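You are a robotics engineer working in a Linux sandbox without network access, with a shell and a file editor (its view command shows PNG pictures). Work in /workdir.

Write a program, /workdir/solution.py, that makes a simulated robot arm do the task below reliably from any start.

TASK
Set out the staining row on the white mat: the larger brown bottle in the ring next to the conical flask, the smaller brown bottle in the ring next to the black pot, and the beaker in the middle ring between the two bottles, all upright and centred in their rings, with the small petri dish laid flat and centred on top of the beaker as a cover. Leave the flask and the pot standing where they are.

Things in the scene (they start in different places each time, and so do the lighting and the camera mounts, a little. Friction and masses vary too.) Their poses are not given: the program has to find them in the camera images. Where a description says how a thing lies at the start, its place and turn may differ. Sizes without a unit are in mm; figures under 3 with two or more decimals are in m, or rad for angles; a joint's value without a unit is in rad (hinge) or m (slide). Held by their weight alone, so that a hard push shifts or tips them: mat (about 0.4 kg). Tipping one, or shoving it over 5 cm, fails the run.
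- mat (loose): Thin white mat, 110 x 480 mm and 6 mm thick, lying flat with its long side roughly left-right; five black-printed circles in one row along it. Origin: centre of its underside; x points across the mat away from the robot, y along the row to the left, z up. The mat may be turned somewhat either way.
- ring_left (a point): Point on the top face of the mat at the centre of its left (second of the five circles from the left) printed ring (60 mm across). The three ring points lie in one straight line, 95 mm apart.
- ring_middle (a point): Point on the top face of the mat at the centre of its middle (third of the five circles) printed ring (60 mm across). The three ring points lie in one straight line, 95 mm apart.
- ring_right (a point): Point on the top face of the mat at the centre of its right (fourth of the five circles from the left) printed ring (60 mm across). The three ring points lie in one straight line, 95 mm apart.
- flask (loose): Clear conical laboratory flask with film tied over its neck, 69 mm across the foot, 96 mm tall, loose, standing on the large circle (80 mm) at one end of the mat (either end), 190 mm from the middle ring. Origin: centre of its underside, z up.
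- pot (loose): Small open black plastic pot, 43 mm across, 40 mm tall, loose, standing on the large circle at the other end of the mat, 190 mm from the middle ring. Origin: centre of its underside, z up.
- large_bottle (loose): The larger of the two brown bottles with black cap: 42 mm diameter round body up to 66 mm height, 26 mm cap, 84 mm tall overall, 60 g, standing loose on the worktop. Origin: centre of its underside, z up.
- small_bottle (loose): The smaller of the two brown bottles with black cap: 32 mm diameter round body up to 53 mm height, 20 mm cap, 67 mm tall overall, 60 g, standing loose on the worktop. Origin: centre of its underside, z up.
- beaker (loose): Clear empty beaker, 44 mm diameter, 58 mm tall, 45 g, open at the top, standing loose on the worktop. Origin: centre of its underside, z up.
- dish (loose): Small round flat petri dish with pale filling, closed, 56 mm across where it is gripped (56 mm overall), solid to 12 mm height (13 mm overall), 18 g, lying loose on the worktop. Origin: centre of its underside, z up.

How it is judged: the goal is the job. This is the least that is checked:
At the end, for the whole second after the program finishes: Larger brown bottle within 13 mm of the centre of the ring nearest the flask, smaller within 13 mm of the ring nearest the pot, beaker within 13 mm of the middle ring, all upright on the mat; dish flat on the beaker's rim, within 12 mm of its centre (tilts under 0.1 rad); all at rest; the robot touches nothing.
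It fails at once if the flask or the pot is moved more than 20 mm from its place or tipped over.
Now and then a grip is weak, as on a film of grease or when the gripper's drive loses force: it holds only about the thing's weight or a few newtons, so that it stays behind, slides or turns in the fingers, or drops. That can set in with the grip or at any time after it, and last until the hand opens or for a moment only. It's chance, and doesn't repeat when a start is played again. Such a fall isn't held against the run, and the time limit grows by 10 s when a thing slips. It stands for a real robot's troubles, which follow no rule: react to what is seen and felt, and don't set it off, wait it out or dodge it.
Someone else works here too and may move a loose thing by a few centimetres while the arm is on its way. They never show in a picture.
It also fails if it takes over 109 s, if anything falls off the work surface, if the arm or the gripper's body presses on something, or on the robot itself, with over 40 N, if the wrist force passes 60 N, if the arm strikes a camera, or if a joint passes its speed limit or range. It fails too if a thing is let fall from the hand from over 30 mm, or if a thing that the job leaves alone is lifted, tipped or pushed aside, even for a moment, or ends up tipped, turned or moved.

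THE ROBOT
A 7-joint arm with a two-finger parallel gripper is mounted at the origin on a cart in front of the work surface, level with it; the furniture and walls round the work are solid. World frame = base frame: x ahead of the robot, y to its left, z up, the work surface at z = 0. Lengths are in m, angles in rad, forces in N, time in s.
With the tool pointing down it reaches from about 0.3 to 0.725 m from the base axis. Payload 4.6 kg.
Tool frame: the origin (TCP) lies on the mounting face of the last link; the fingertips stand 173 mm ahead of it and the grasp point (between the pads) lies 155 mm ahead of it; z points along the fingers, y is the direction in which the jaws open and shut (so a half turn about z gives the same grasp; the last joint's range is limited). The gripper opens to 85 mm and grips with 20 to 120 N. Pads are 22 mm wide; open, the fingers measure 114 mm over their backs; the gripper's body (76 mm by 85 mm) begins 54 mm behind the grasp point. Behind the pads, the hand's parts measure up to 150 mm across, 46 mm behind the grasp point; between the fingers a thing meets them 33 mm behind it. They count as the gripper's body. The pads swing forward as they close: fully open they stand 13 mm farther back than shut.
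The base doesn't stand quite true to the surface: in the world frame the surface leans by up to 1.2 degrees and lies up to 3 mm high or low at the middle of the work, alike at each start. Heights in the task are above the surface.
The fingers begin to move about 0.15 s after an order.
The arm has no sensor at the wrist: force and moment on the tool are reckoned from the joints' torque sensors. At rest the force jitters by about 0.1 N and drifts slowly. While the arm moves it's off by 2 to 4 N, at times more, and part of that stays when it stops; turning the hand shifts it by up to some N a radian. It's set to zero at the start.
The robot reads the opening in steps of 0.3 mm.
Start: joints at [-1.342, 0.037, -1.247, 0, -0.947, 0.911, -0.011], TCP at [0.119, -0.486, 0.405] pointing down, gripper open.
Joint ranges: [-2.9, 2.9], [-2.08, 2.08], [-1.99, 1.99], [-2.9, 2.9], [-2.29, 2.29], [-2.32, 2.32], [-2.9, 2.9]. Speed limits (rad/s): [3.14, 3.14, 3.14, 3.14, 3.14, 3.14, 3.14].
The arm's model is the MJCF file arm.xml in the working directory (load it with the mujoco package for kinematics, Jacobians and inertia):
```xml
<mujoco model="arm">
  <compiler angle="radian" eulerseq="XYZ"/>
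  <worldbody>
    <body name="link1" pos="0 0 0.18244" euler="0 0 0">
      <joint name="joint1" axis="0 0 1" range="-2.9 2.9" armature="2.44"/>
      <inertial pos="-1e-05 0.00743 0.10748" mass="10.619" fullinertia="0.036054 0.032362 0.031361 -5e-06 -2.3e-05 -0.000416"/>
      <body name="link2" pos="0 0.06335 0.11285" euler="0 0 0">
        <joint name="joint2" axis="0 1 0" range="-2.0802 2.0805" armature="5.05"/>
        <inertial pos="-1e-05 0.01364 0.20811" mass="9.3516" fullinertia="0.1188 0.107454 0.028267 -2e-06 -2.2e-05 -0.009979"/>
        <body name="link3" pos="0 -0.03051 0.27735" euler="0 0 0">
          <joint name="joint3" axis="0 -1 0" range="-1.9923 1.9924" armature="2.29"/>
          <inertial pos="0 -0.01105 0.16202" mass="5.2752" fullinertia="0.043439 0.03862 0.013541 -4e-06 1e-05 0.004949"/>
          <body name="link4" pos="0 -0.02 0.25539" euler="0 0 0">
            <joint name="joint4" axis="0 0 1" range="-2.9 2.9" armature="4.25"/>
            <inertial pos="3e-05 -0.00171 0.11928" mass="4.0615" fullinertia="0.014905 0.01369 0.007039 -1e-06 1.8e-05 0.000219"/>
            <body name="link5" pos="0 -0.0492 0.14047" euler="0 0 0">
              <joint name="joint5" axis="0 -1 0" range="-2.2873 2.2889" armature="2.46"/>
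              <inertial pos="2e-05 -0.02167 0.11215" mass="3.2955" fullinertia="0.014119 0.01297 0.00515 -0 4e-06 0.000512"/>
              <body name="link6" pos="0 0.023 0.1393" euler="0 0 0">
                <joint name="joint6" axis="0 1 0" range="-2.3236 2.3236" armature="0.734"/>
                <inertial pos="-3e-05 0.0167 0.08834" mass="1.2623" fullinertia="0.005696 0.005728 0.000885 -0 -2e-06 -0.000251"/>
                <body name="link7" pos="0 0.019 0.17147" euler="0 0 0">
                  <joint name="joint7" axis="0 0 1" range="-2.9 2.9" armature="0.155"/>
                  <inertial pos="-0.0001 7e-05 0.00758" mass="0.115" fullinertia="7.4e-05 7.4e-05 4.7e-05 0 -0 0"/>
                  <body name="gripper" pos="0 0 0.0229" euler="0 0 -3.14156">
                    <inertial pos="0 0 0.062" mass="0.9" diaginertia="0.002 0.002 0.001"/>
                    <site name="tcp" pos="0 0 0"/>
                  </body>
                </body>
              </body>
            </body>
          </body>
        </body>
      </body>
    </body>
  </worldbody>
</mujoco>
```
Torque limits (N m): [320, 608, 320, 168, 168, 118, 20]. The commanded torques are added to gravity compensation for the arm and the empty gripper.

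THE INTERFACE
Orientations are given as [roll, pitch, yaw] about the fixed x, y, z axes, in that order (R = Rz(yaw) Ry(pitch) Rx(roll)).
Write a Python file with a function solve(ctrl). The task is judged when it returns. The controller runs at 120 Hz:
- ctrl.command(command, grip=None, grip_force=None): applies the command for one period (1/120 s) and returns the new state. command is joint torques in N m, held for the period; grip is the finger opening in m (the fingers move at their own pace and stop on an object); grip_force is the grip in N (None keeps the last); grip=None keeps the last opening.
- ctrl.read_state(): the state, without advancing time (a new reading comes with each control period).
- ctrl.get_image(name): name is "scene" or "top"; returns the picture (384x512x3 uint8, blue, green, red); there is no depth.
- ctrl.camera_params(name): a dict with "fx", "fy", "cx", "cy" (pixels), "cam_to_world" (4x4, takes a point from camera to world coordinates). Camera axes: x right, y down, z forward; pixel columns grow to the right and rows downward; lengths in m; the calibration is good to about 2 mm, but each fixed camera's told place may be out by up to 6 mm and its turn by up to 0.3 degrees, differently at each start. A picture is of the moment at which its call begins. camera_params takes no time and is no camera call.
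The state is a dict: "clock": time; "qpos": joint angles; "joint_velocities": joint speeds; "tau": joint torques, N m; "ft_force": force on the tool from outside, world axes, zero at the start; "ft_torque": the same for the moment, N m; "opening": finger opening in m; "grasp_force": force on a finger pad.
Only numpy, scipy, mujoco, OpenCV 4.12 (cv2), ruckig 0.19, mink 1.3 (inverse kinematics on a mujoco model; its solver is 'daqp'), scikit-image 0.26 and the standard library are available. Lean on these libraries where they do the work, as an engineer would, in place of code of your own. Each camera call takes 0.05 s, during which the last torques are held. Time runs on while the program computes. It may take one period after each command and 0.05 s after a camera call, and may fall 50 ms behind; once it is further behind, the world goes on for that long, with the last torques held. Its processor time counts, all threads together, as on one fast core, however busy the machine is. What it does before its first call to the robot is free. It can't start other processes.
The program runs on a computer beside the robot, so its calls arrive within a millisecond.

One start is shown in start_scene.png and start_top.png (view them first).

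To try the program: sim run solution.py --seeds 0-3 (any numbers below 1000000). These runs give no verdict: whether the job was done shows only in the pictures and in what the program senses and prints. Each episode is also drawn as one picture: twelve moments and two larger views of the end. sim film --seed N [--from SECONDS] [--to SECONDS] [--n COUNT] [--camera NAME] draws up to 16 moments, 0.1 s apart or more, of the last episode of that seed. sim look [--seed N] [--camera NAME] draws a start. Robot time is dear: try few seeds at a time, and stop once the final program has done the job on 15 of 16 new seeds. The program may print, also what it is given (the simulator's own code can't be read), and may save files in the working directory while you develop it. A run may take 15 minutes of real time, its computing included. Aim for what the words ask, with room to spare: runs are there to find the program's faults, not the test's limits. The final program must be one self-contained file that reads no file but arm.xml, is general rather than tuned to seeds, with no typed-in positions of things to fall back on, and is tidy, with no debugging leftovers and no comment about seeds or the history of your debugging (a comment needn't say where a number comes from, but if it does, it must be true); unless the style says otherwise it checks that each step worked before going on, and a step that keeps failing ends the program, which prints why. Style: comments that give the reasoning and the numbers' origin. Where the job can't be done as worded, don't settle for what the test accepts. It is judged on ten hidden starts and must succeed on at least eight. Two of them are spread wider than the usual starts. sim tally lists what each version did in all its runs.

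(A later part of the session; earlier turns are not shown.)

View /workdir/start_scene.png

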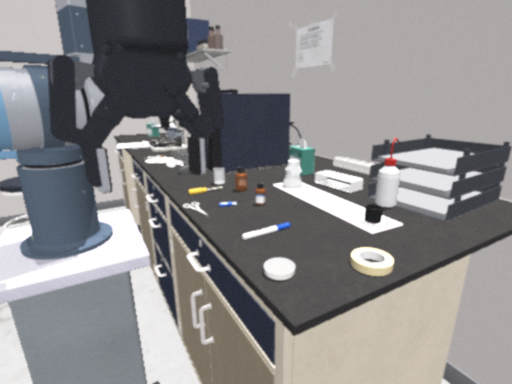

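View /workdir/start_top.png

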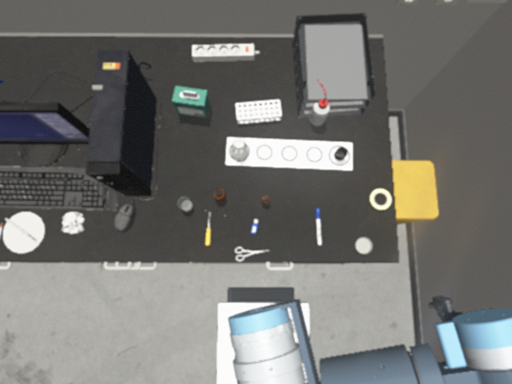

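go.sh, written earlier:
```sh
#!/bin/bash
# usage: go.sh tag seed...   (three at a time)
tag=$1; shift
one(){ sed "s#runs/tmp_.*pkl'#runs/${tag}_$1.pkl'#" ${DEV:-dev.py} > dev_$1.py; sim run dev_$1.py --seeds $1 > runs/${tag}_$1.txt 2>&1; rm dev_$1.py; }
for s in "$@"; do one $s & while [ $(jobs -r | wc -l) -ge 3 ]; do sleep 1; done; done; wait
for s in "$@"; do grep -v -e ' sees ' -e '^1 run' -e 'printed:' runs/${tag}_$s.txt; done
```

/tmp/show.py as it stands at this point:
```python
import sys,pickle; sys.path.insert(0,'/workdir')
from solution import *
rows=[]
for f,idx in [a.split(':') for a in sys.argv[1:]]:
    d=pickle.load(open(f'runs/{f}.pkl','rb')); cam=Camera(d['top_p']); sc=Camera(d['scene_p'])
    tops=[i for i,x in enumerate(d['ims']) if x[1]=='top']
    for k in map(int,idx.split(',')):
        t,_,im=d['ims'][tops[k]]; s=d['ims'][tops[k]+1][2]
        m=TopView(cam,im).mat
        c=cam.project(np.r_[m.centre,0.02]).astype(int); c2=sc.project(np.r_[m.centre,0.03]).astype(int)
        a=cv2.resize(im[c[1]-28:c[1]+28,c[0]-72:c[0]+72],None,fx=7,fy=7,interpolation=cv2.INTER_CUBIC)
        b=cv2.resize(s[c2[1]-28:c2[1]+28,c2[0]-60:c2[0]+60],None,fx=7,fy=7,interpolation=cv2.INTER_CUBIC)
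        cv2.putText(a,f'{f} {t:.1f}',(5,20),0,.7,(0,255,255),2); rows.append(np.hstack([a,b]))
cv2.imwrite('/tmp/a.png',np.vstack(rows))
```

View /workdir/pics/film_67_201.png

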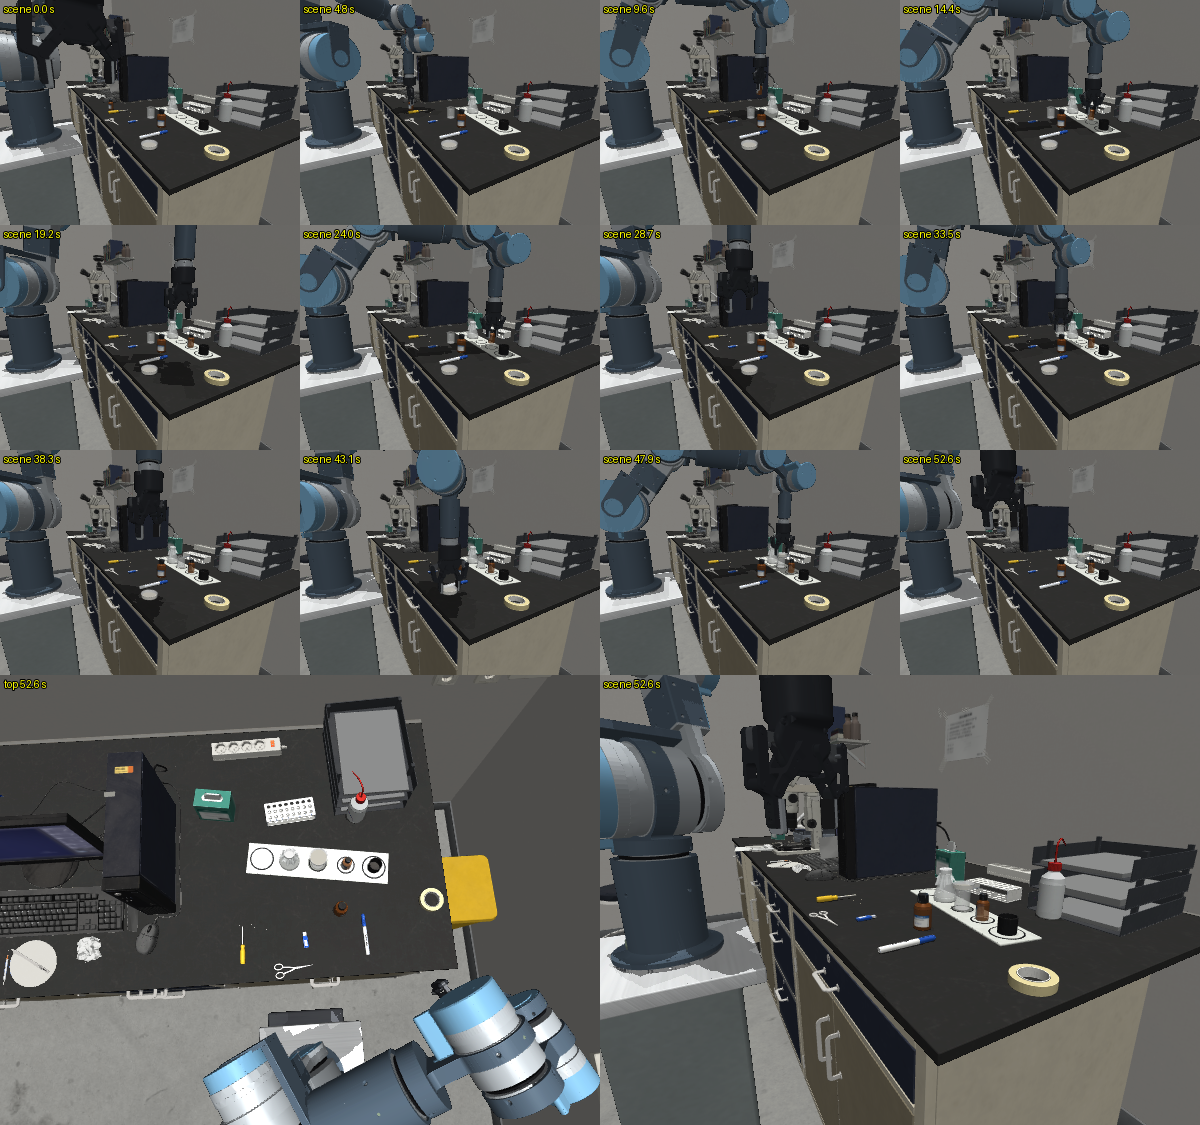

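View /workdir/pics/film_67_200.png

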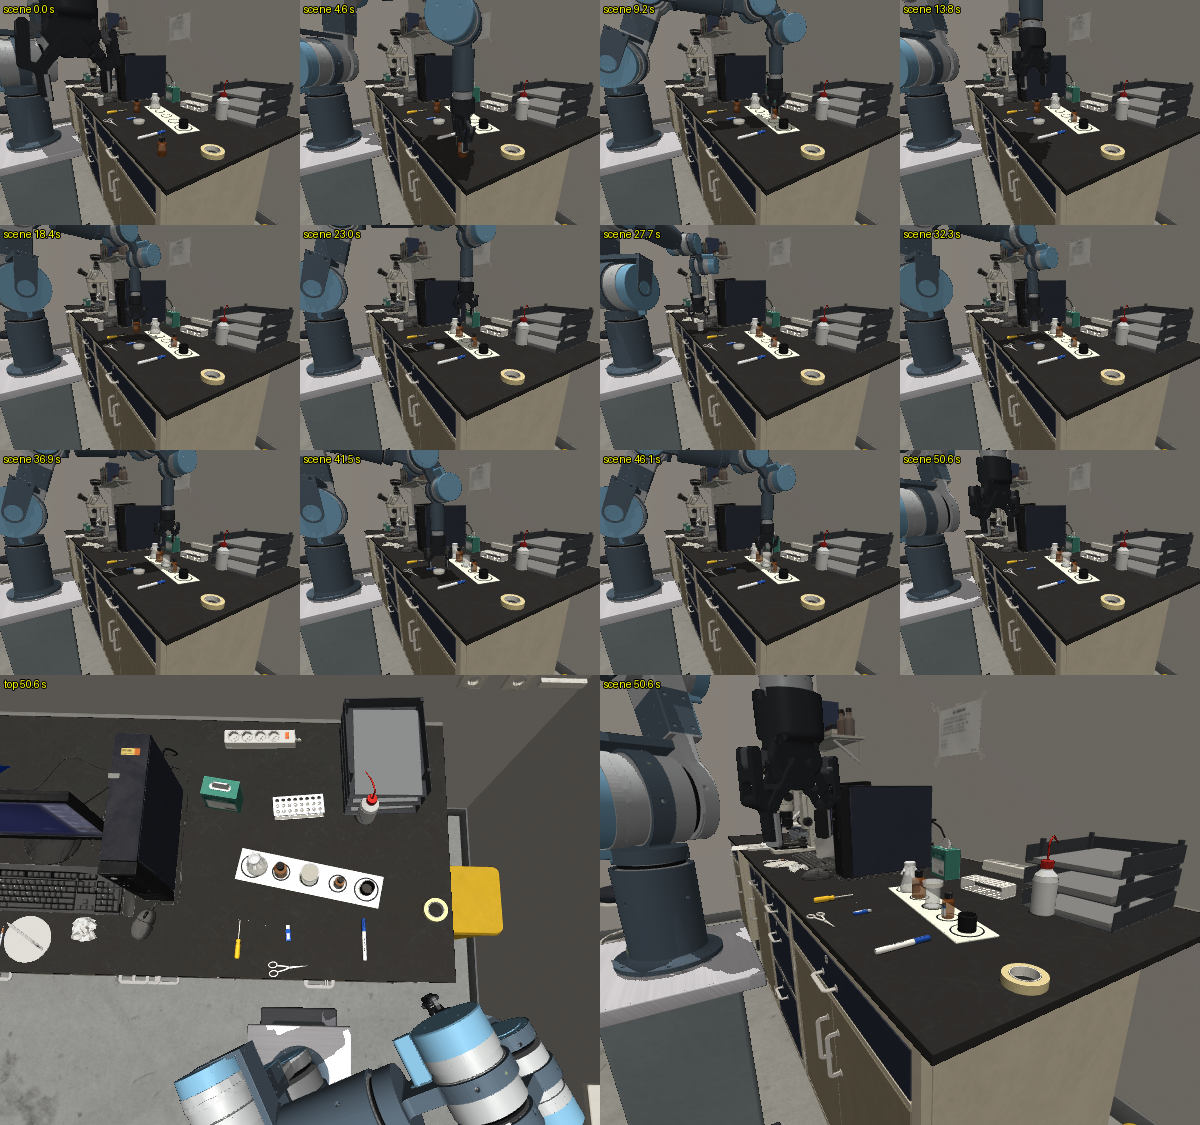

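```bash
cd /workdir && for r in 206-207 208-209 210-210; do sim run solution.py --seeds $r > runs/final_$r.txt 2>&1 & done; wait; cat runs/final_206-207.txt runs/final_208-209.txt runs/final_210-210.txt | grep -v -e printed: -e ' run$'
```

```text
seed 206: ran (60.87 s, 1.67 s of it while the program computed)
  peaks (forces smoothed over 0.04 s; joint_speed as a share of its limit): {'wrist_N': 20.93, 'joint_speed': 0.48}; upsets: ['large_bottle was moved 22 mm at 18.3 s']
      2.6 s  small bottle: something may have been moved; looking again
     16.3 s  small bottle: set down, seen 3.0 mm from its aim
     19.2 s  large bottle: something may have been moved; looking again
     35.7 s  large bottle: set down, seen 3.9 mm from its aim
     47.5 s  beaker: set down; the picture does not show it out of place
     59.3 s  dish: set down, seen 2.0 mm from its aim
     59.3 s  the row is set out
seed 207: ran (52.33 s, 1.65 s of it while the program computed)
  peaks (forces smoothed over 0.04 s; joint_speed as a share of its limit): {'wrist_N': 24.23, 'joint_speed': 0.49}; upsets: ['large_bottle was moved 16 mm at 1.5 s']
      2.9 s  small bottle: something may have been moved; looking again
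     15.6 s  small bottle: set down, seen 5.4 mm from its aim
     25.8 s  small bottle: set down, seen 0.5 mm from its aim
     37.9 s  beaker: set down; the picture does not show it out of place
     50.7 s  dish: set down; the picture does not show it out of place
     50.7 s  NOT done as worded: the flask stands in the large bottle's ring, so the large bottle was left on the bench
seed 206 drawn, picture: /workdir/pics/film_73_206.png
seed 207 drawn, picture: /workdir/pics/film_73_207.png
seed 208: ran (51.23 s, 1.22 s of it while the program computed)
  peaks (forces smoothed over 0.04 s; joint_speed as a share of its limit): {'wrist_N': 27.54, 'joint_speed': 0.44}
     14.4 s  small bottle: set down, seen 1.0 mm from its aim
     25.6 s  large bottle: set down, seen 2.9 mm from its aim
     38.6 s  beaker: set down; the picture does not show it out of place
     49.6 s  dish: set down, seen 3.2 mm from its aim
     49.6 s  the row is set out
seed 209: ran (67.03 s, 1.31 s of it while the program computed)
  peaks (forces smoothed over 0.04 s; joint_speed as a share of its limit): {'wrist_N': 21.24, 'joint_speed': 0.49}
     14.8 s  small bottle: set down, seen 6.7 mm from its aim
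     25.4 s  small bottle: set down, seen 1.3 mm from its aim
     30.6 s  large bottle: the grip gave way
     33.1 s  large bottle: the grip gave way
     41.7 s  large bottle: set down, seen 1.5 mm from its aim
     53.4 s  beaker: set down; the picture does not show it out of place
     65.5 s  dish: set down, seen 1.0 mm from its aim
     65.5 s  the row is set out
seed 208 drawn, picture: /workdir/pics/film_74_208.png
seed 209 drawn, picture: /workdir/pics/film_74_209.png
seed 210: ran (64.43 s, 1.38 s of it while the program computed)
  peaks (forces smoothed over 0.04 s; joint_speed as a share of its limit): {'wrist_N': 24.1, 'joint_speed': 0.5}; upsets: ['large_bottle was moved 23 mm at 1.5 s']
      3.0 s  small bottle: something may have been moved; looking again
     17.6 s  small bottle: set down, seen 11.9 mm from its aim
     28.2 s  small bottle: set down, seen 0.6 mm from its aim
     39.3 s  large bottle: set down, seen 1.1 mm from its aim
     51.5 s  beaker: set down; the picture does not show it out of place
     62.9 s  dish: set down, seen 2.0 mm from its aim
     62.9 s  the row is set out
seed 210 drawn, picture: /workdir/pics/film_75_210.png
```

```bash
cd /workdir && for r in 211-212 213-214 215-215; do sim run solution.py --seeds $r > runs/final_$r.txt 2>&1 & done; wait; cat runs/final_21[135]-*.txt | grep -v -e printed: -e ' run$'
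cat > /tmp/ends.py <<'E'
import sys,glob,cv2,numpy as np
rows=[]
for s in sys.argv[1:]:
    im=cv2.imread(sorted(glob.glob(f'/workdir/pics/film_*_{s}.png'))[-1])
    a=cv2.resize(im[800:960,190:450],None,fx=3,fy=3,interpolation=cv2.INTER_CUBIC)[60:420]
    b=cv2.resize(im[835:955,840:1100],None,fx=3,fy=3,interpolation=cv2.INTER_CUBIC)
    cv2.putText(a,s,(5,25),0,.9,(0,255,255),2); rows.append(np.hstack([a,b]))
cv2.imwrite('/tmp/a.png',np.vstack(rows))
E
python3 /tmp/ends.py 202 203 204 205 206; cp /tmp/a.png /tmp/a1.png; python3 /tmp/ends.py 207 208 209 210 211; cp /tmp/a.png /tmp/a2.png;  python3 /tmp/ends.py 212 213 214 215
```

View /tmp/a1.png

View /tmp/a2.png

View /tmp/a.png

```text
seed 211: ran (53.93 s, 1.62 s of it while the program computed)
  peaks (forces smoothed over 0.04 s; joint_speed as a share of its limit): {'wrist_N': 25.26, 'joint_speed': 0.47}; upsets: ['large_bottle was moved 22 mm at 14.3 s']
     12.8 s  small bottle: set down, seen 2.7 mm from its aim
     15.3 s  large bottle: something may have been moved; looking again
     28.4 s  large bottle: set down, seen 1.8 mm from its aim
     42.0 s  beaker: set down; the picture does not show it out of place
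     52.4 s  dish: set down, seen 1.0 mm from its aim
     52.4 s  the row is set out
seed 212: ran (48.26 s, 1.0 s of it while the program computed)
  peaks (forces smoothed over 0.04 s; joint_speed as a share of its limit): {'wrist_N': 27.45, 'joint_speed': 0.45}
     13.0 s  small bottle: set down, seen 3.7 mm from its aim
     24.5 s  large bottle: set down, seen 2.6 mm from its aim
     36.1 s  beaker: set down; the picture does not show it out of place
     46.7 s  dish: set down, seen 2.2 mm from its aim
     46.7 s  the row is set out
seed 211 drawn, picture: /workdir/pics/film_79_211.png
seed 212 drawn, picture: /workdir/pics/film_79_212.png
seed 213: ran (54.48 s, 1.48 s of it while the program computed)
  peaks (forces smoothed over 0.04 s; joint_speed as a share of its limit): {'wrist_N': 22.74, 'joint_speed': 0.44}
     14.2 s  small bottle: set down, seen 3.0 mm from its aim
     26.3 s  large bottle: set down, seen 3.0 mm from its aim
     30.8 s  beaker: the grip gave way
     40.6 s  beaker: set down; the picture does not show it out of place
     52.9 s  dish: set down, seen 1.0 mm from its aim
     52.9 s  the row is set out
seed 214: ran (54.41 s, 1.61 s of it while the program computed)
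  peaks (forces smoothed over 0.04 s; joint_speed as a share of its limit): {'wrist_N': 21.37, 'joint_speed': 0.44}; upsets: ['large_bottle was moved 24 mm at 6.1 s']
     13.1 s  small bottle: set down, seen 1.6 mm from its aim
     24.5 s  large bottle: set down, seen 0.9 mm from its aim
     37.6 s  beaker: set down; the picture does not show it out of place
     42.6 s  dish: the grip gave way
     52.8 s  dish: set down, seen 2.2 mm from its aim
     52.8 s  the row is set out
seed 213 drawn, picture: /workdir/pics/film_77_213.png
seed 214 drawn, picture: /workdir/pics/film_77_214.png
seed 215: ran (67.86 s, 1.24 s of it while the program computed)
  peaks (forces smoothed over 0.04 s; joint_speed as a share of its limit): {'wrist_N': 24.9, 'joint_speed': 0.49}; upsets: ['large_bottle was moved 25 mm at 1.3 s']
      2.6 s  small bottle: something may have been moved; looking again
     16.8 s  small bottle: set down, seen 5.9 mm from its aim
     21.5 s  small bottle: the grip gave way
     28.8 s  small bottle: set down, seen 0.1 mm from its aim
     39.6 s  large bottle: set down, seen 2.5 mm from its aim
     52.1 s  beaker: set down; the picture does not show it out of place
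     66.3 s  dish: set down, seen 1.4 mm from its aim
     66.3 s  the row is set out
seed 215 drawn, picture: /workdir/pics/film_80_215.png
```

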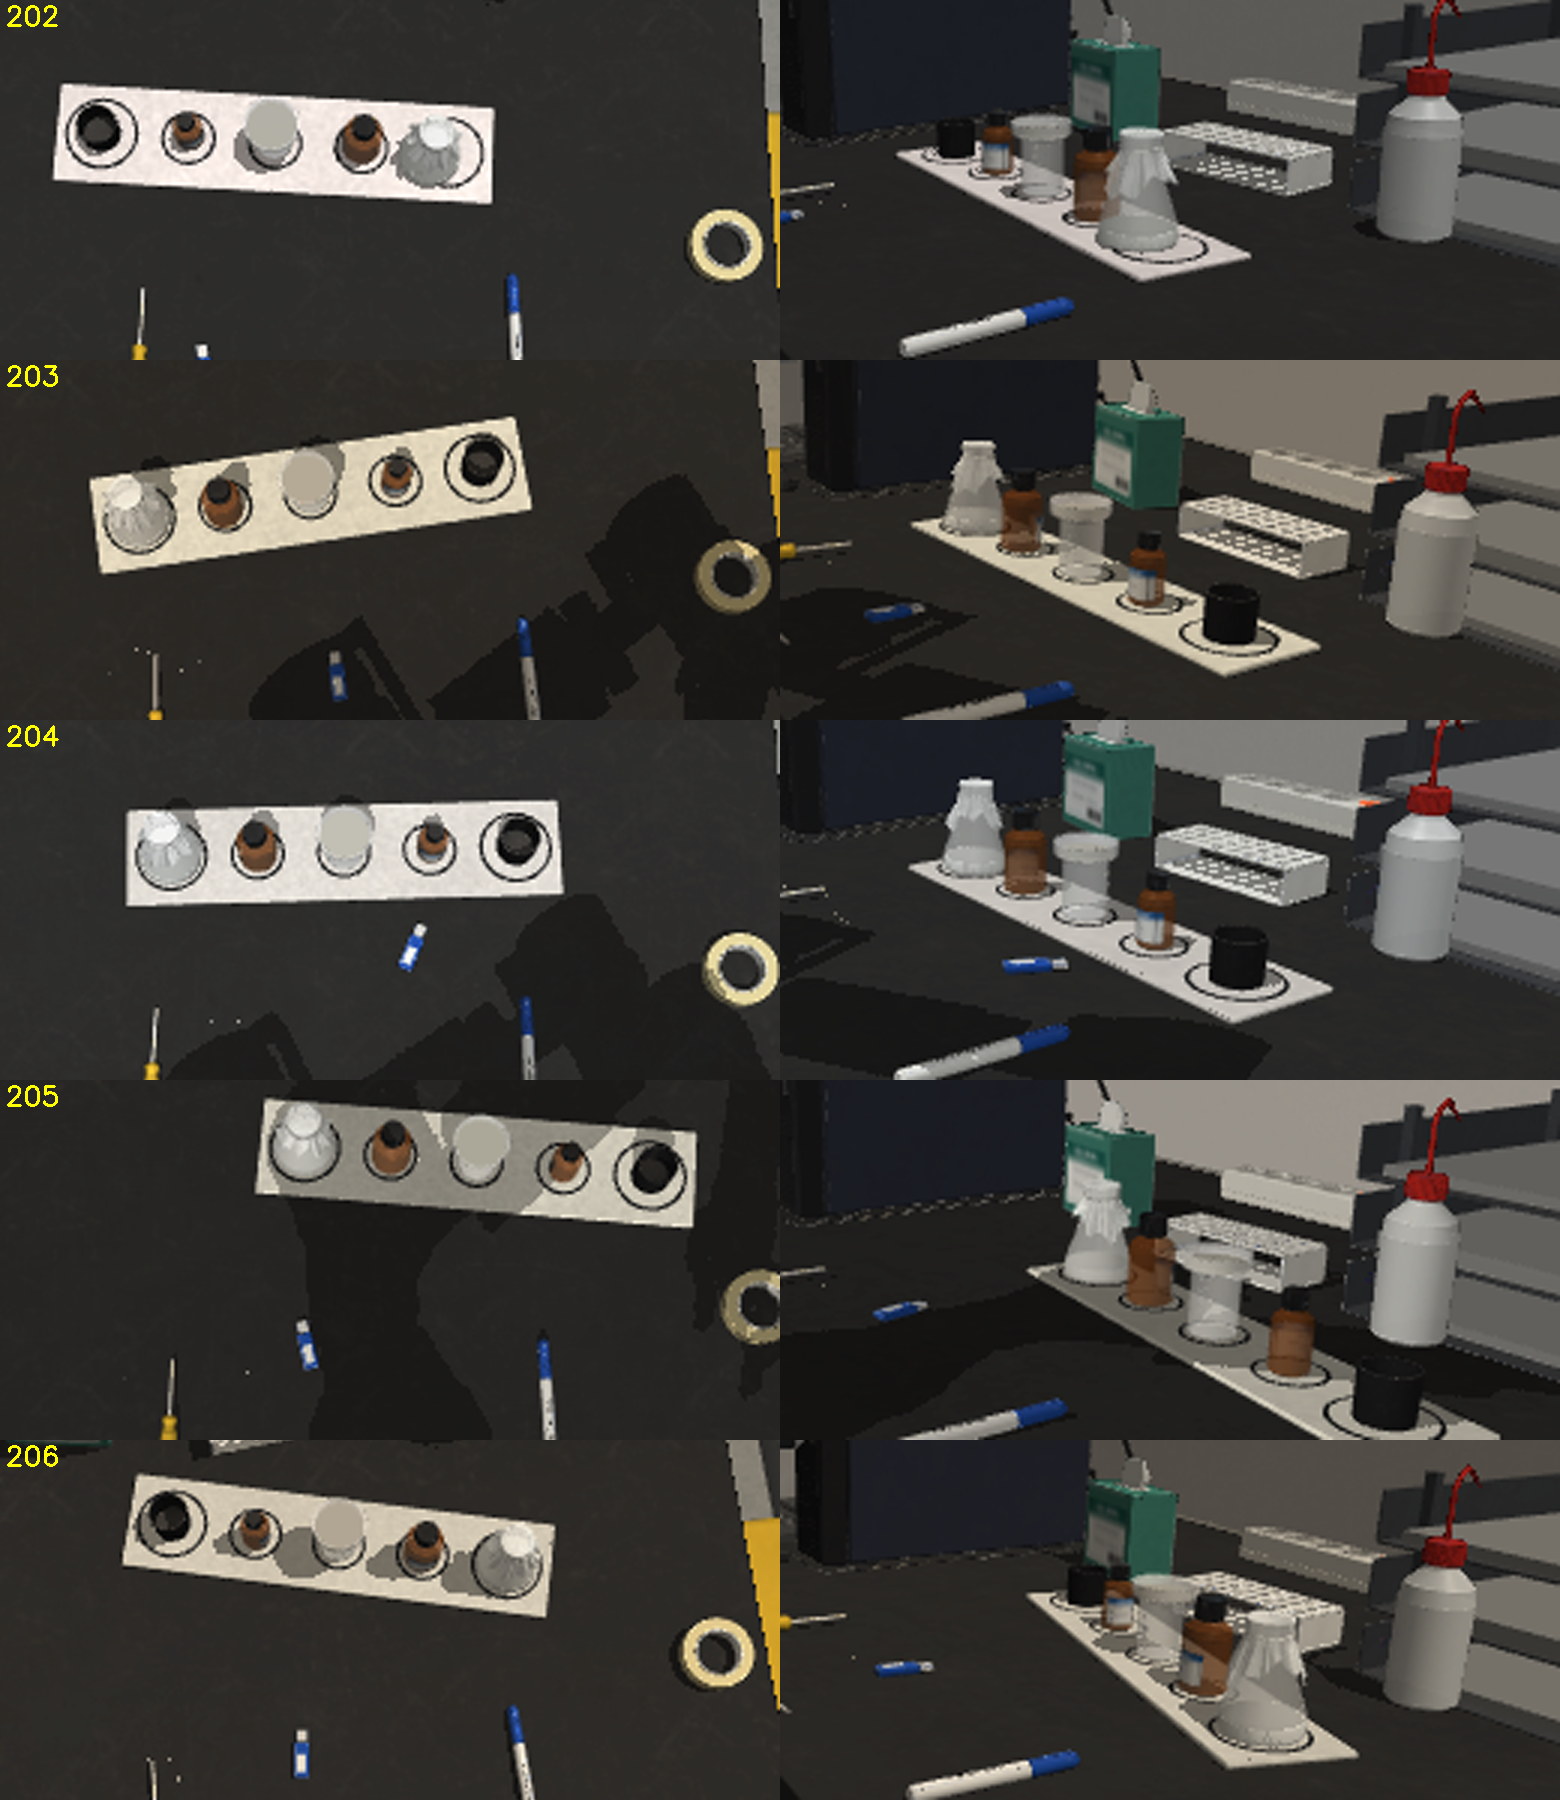

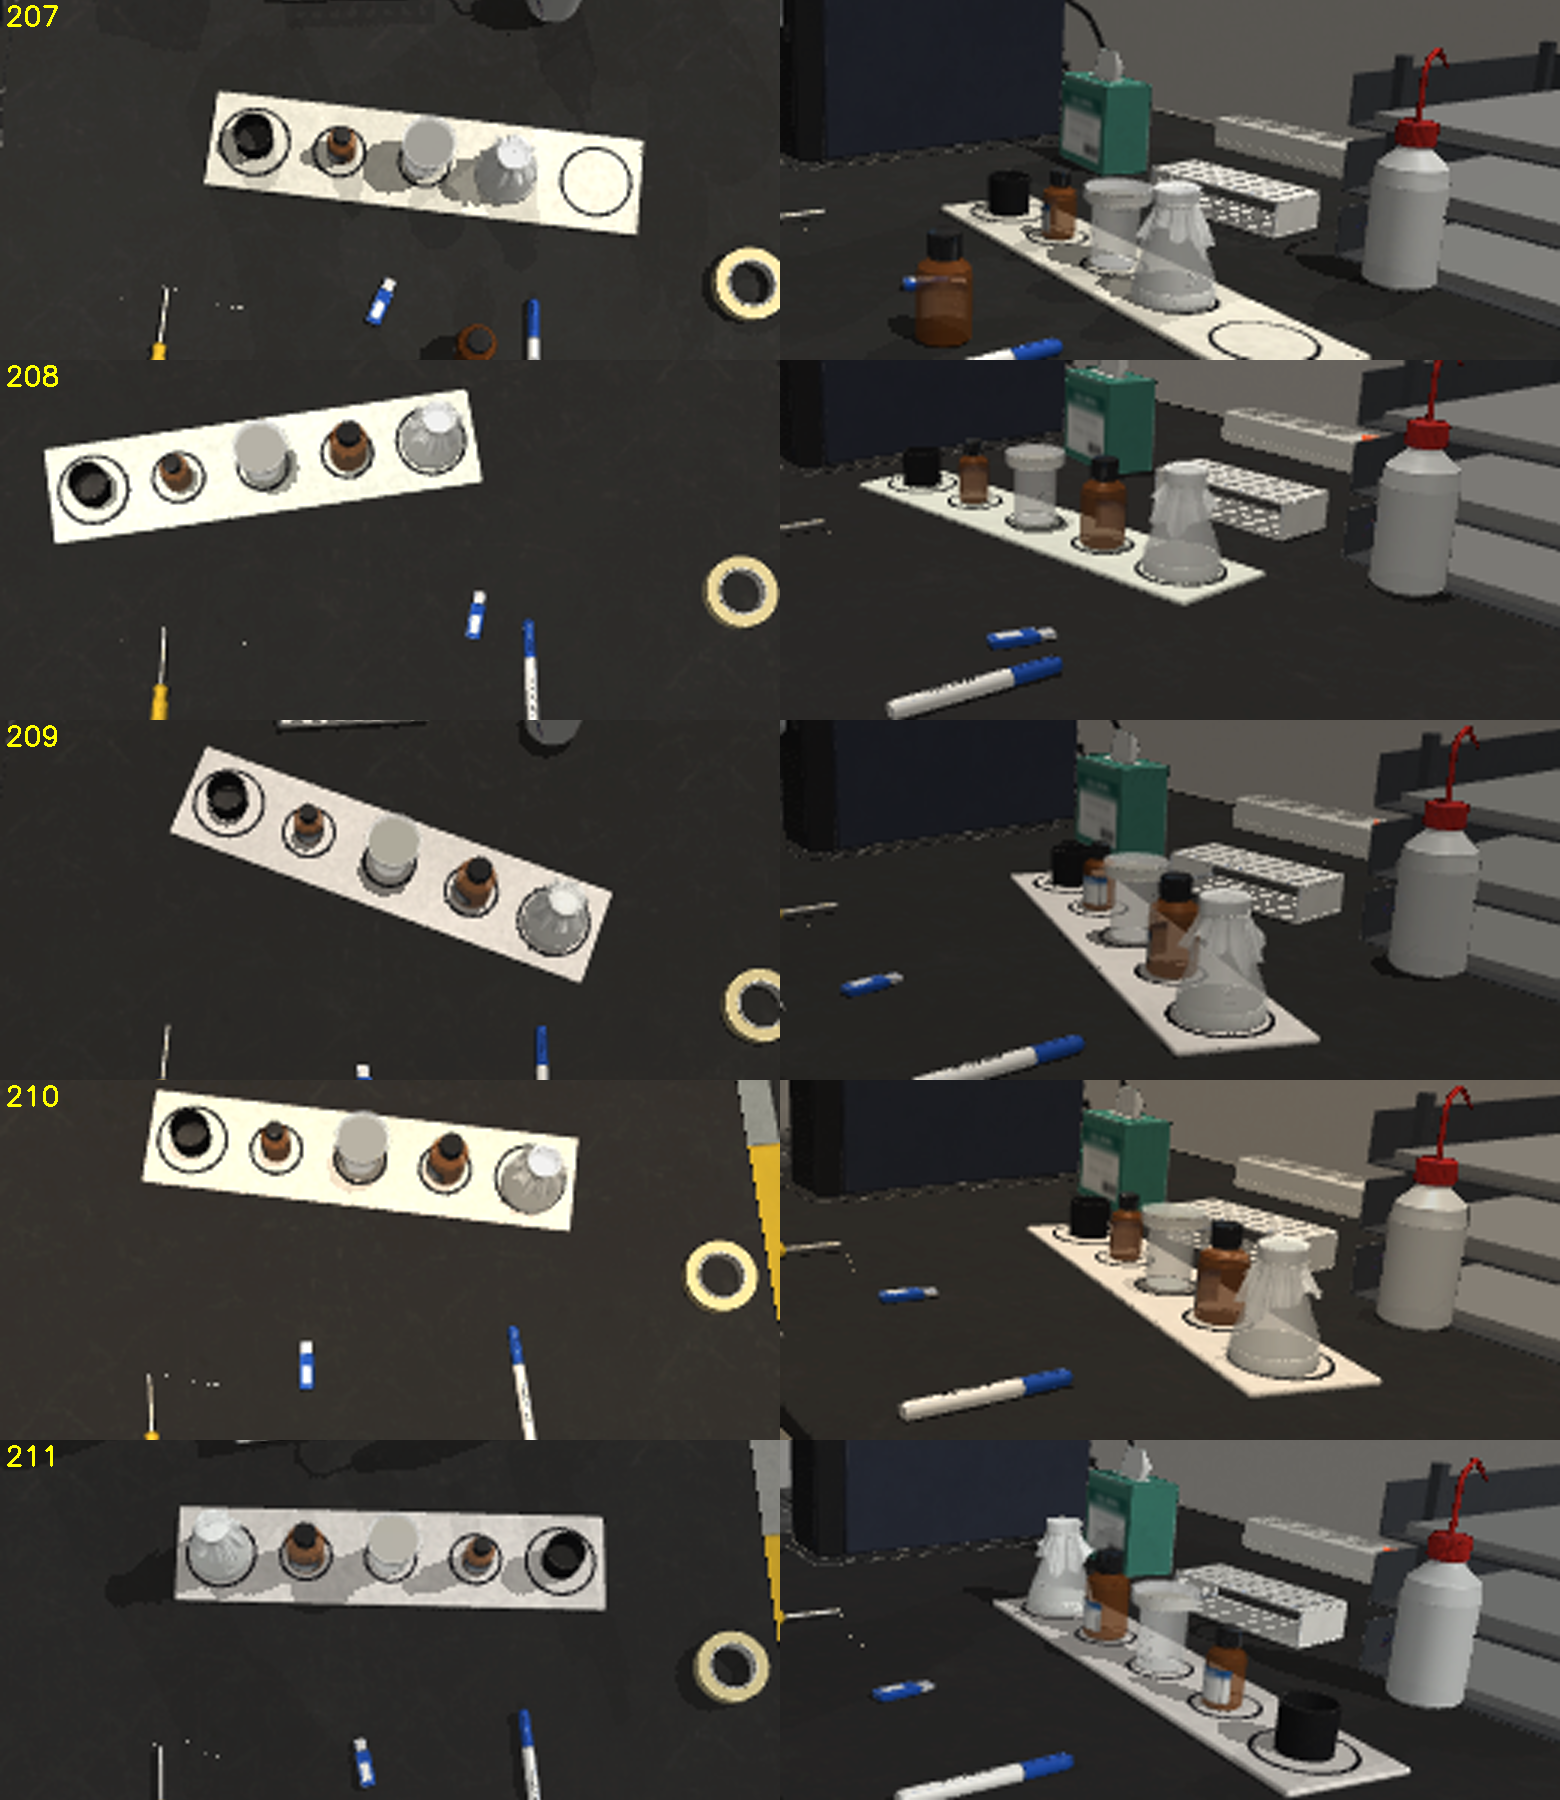

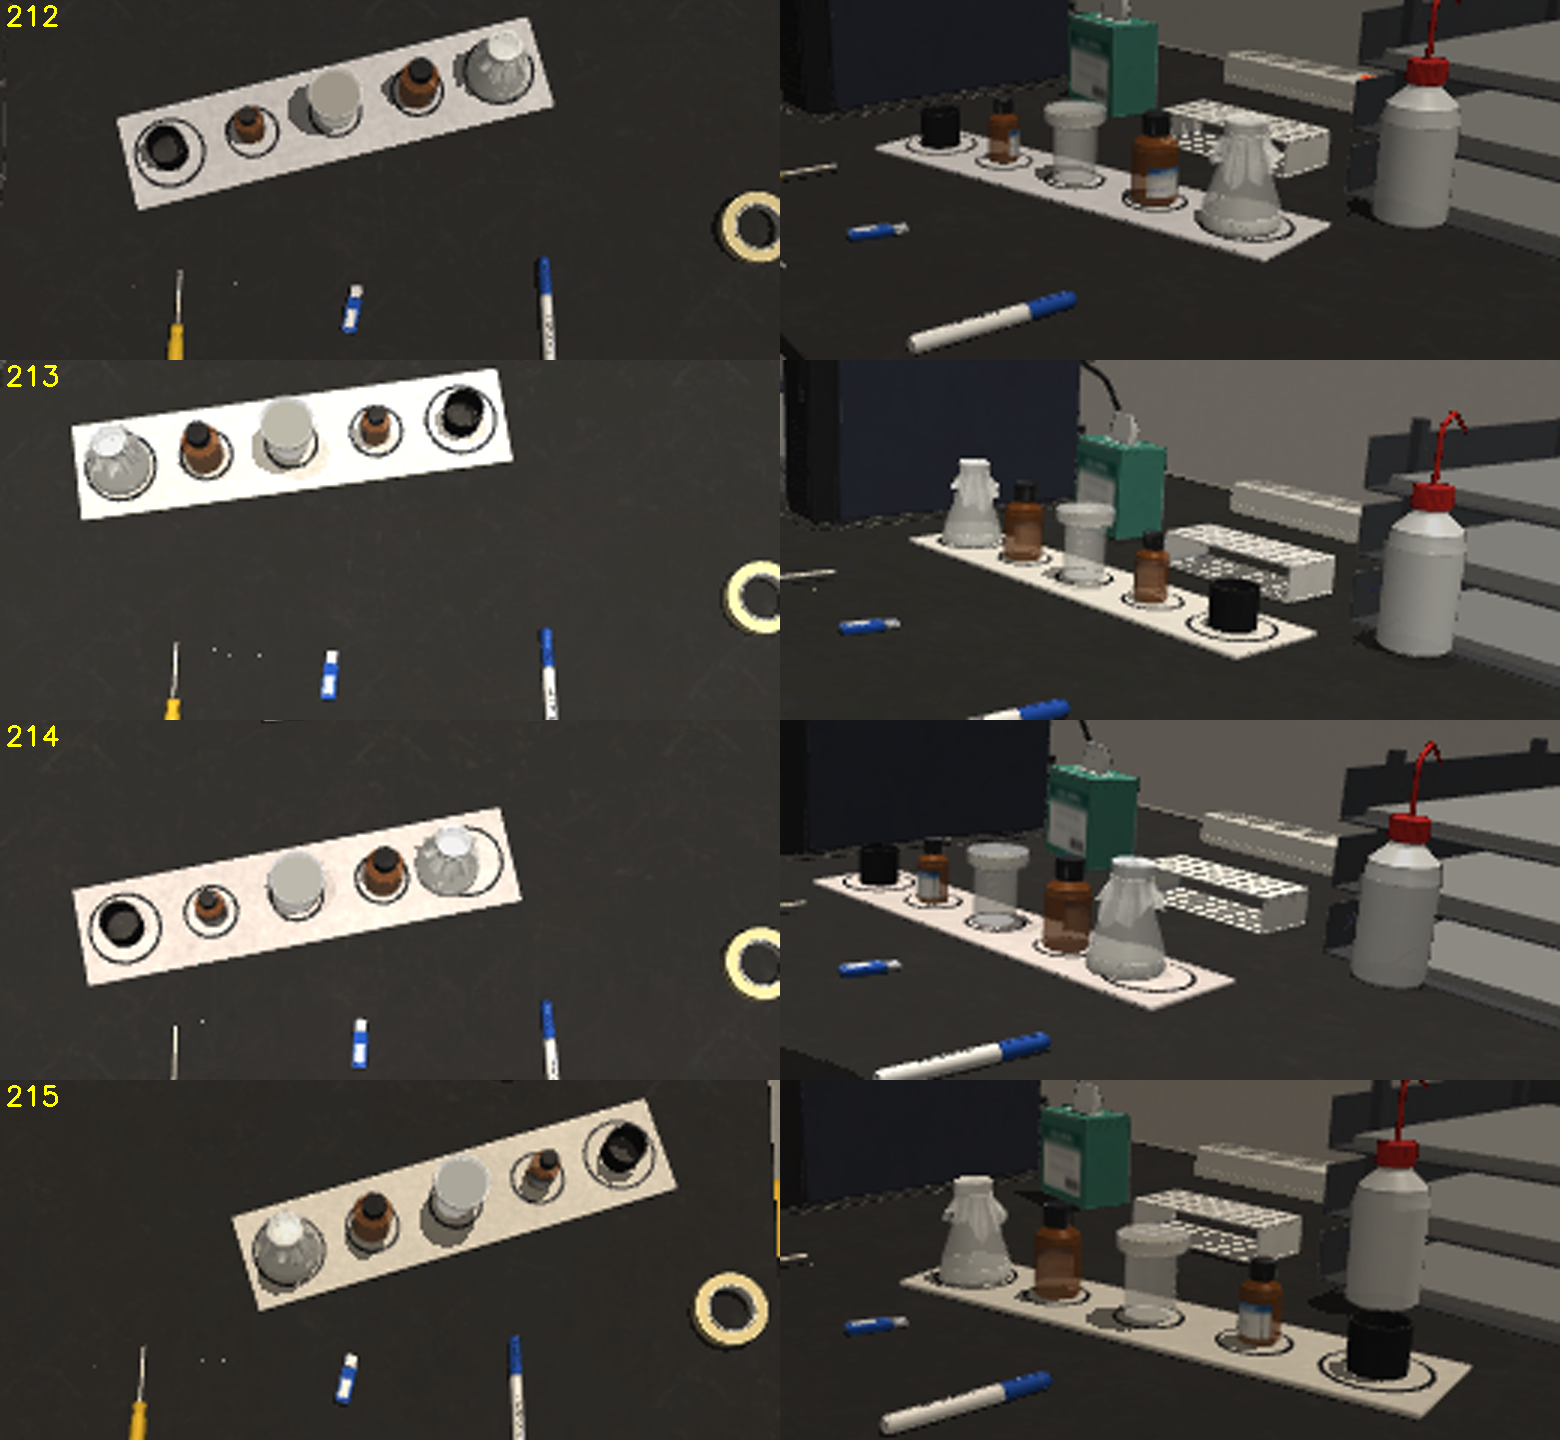

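```bash
cd /workdir && sim tally | tail -4; md5sum solution.py; ls -la; grep -n -i -E "seed|debug|todo|open\(|imwrite" solution.py; python3 -m pyflakes solution.py 2>&1 | head; grep -c "gave way" runs/final_*; grep -h "was moved" runs/final_* | wc -l; for t in d e; do echo == $t; grep -h -e "set out" -e Stopped -e "NOT done" runs/${t}_*.txt; done
```

```text
version 32, dev_107.py: 1 runs, on seeds 107; peak wrist force 22 N, highest fall 0 mm, largest shift of a thing to be left alone 0 mm
version 33, dev_106.py: 1 runs, on seeds 106; peak wrist force 24 N, highest fall 0 mm, largest shift of a thing to be left alone 0 mm
version 34, dev_108.py: 1 runs, on seeds 108; peak wrist force 24 N, highest fall 0 mm, largest shift of a thing to be left alone 0 mm
version 35, solution.py as it stands: 16 runs, on seeds 200-215; peak wrist force 29 N, highest fall 0 mm, largest shift of a thing to be left alone 0 mm
44358ee5387e24e5769ccfa4def796d4  solution.py
total 656
drwxr-xr-x  6 agent agent   4096 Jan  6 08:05 .
drwxr-xr-x 23 root  root    4096 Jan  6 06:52 ..
-rw-r--r--  1 agent agent   2417 Jan  1  1970 arm.xml
-rw-r--r--  1 agent agent   2565 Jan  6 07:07 armlib.py
drwxr-xr-x  2 agent agent   4096 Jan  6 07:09 data
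-rw-r--r--  1 agent agent   1812 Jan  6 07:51 dev.py
-rw-r--r--  1 agent agent   1847 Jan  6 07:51 devi.py
-rwxr-xr-x  1 agent agent    406 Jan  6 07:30 go.sh
drwxr-xr-x  2 agent agent   4096 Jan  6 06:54 looks
drwxr-xr-x  2 agent agent   4096 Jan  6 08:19 pics
-rw-r--r--  1 agent agent    228 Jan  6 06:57 probe0.py
-rw-r--r--  1 agent agent   1120 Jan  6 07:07 probe1.py
drwxr-xr-x  2 agent agent   4096 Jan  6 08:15 runs
-rw-r--r--  1 agent agent  48464 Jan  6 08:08 solution.py
-rw-r--r--  1 agent agent 294465 Jan  1  1970 start_scene.png
-rw-r--r--  1 agent agent 265209 Jan  1  1970 start_top.png
-rw-r--r--  1 agent agent   6126 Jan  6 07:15 vis.py
runs/final_200-201.txt:0
runs/final_202-203.txt:0
runs/final_204-205.txt:1
runs/final_206-207.txt:0
runs/final_208-209.txt:2
runs/final_210-210.txt:0
runs/final_211-212.txt:0
runs/final_213-214.txt:2
runs/final_215-215.txt:1
8
== d
    Stopped: the beaker is no longer to be seen standing; it may have tipped over.
     63.7 s  the row is set out
    Stopped: the beaker is no longer to be seen standing; it may have tipped over.
    Stopped: the beaker is not in its place after 5 tries.
    Stopped: the beaker is no longer to be seen standing; it may have tipped over.
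    Stopped: the small bottle is not in its place after 5 tries.
== e
     67.6 s  the row is set out
     71.2 s  the row is set out
     75.2 s  the row is set out
    Stopped: the beaker is not in its place after 5 tries.
     83.9 s  the row is set out
     90.7 s  the row is set out
```

```bash
cd /workdir && mkdir -p scratch && mv armlib.py dev.py devi.py go.sh probe0.py probe1.py vis.py data runs scratch/ && ls && md5sum solution.py
```

```text
arm.xml
looks
pics
scratch
solution.py
start_scene.png
start_top.png
44358ee5387e24e5769ccfa4def796d4  solution.py
```

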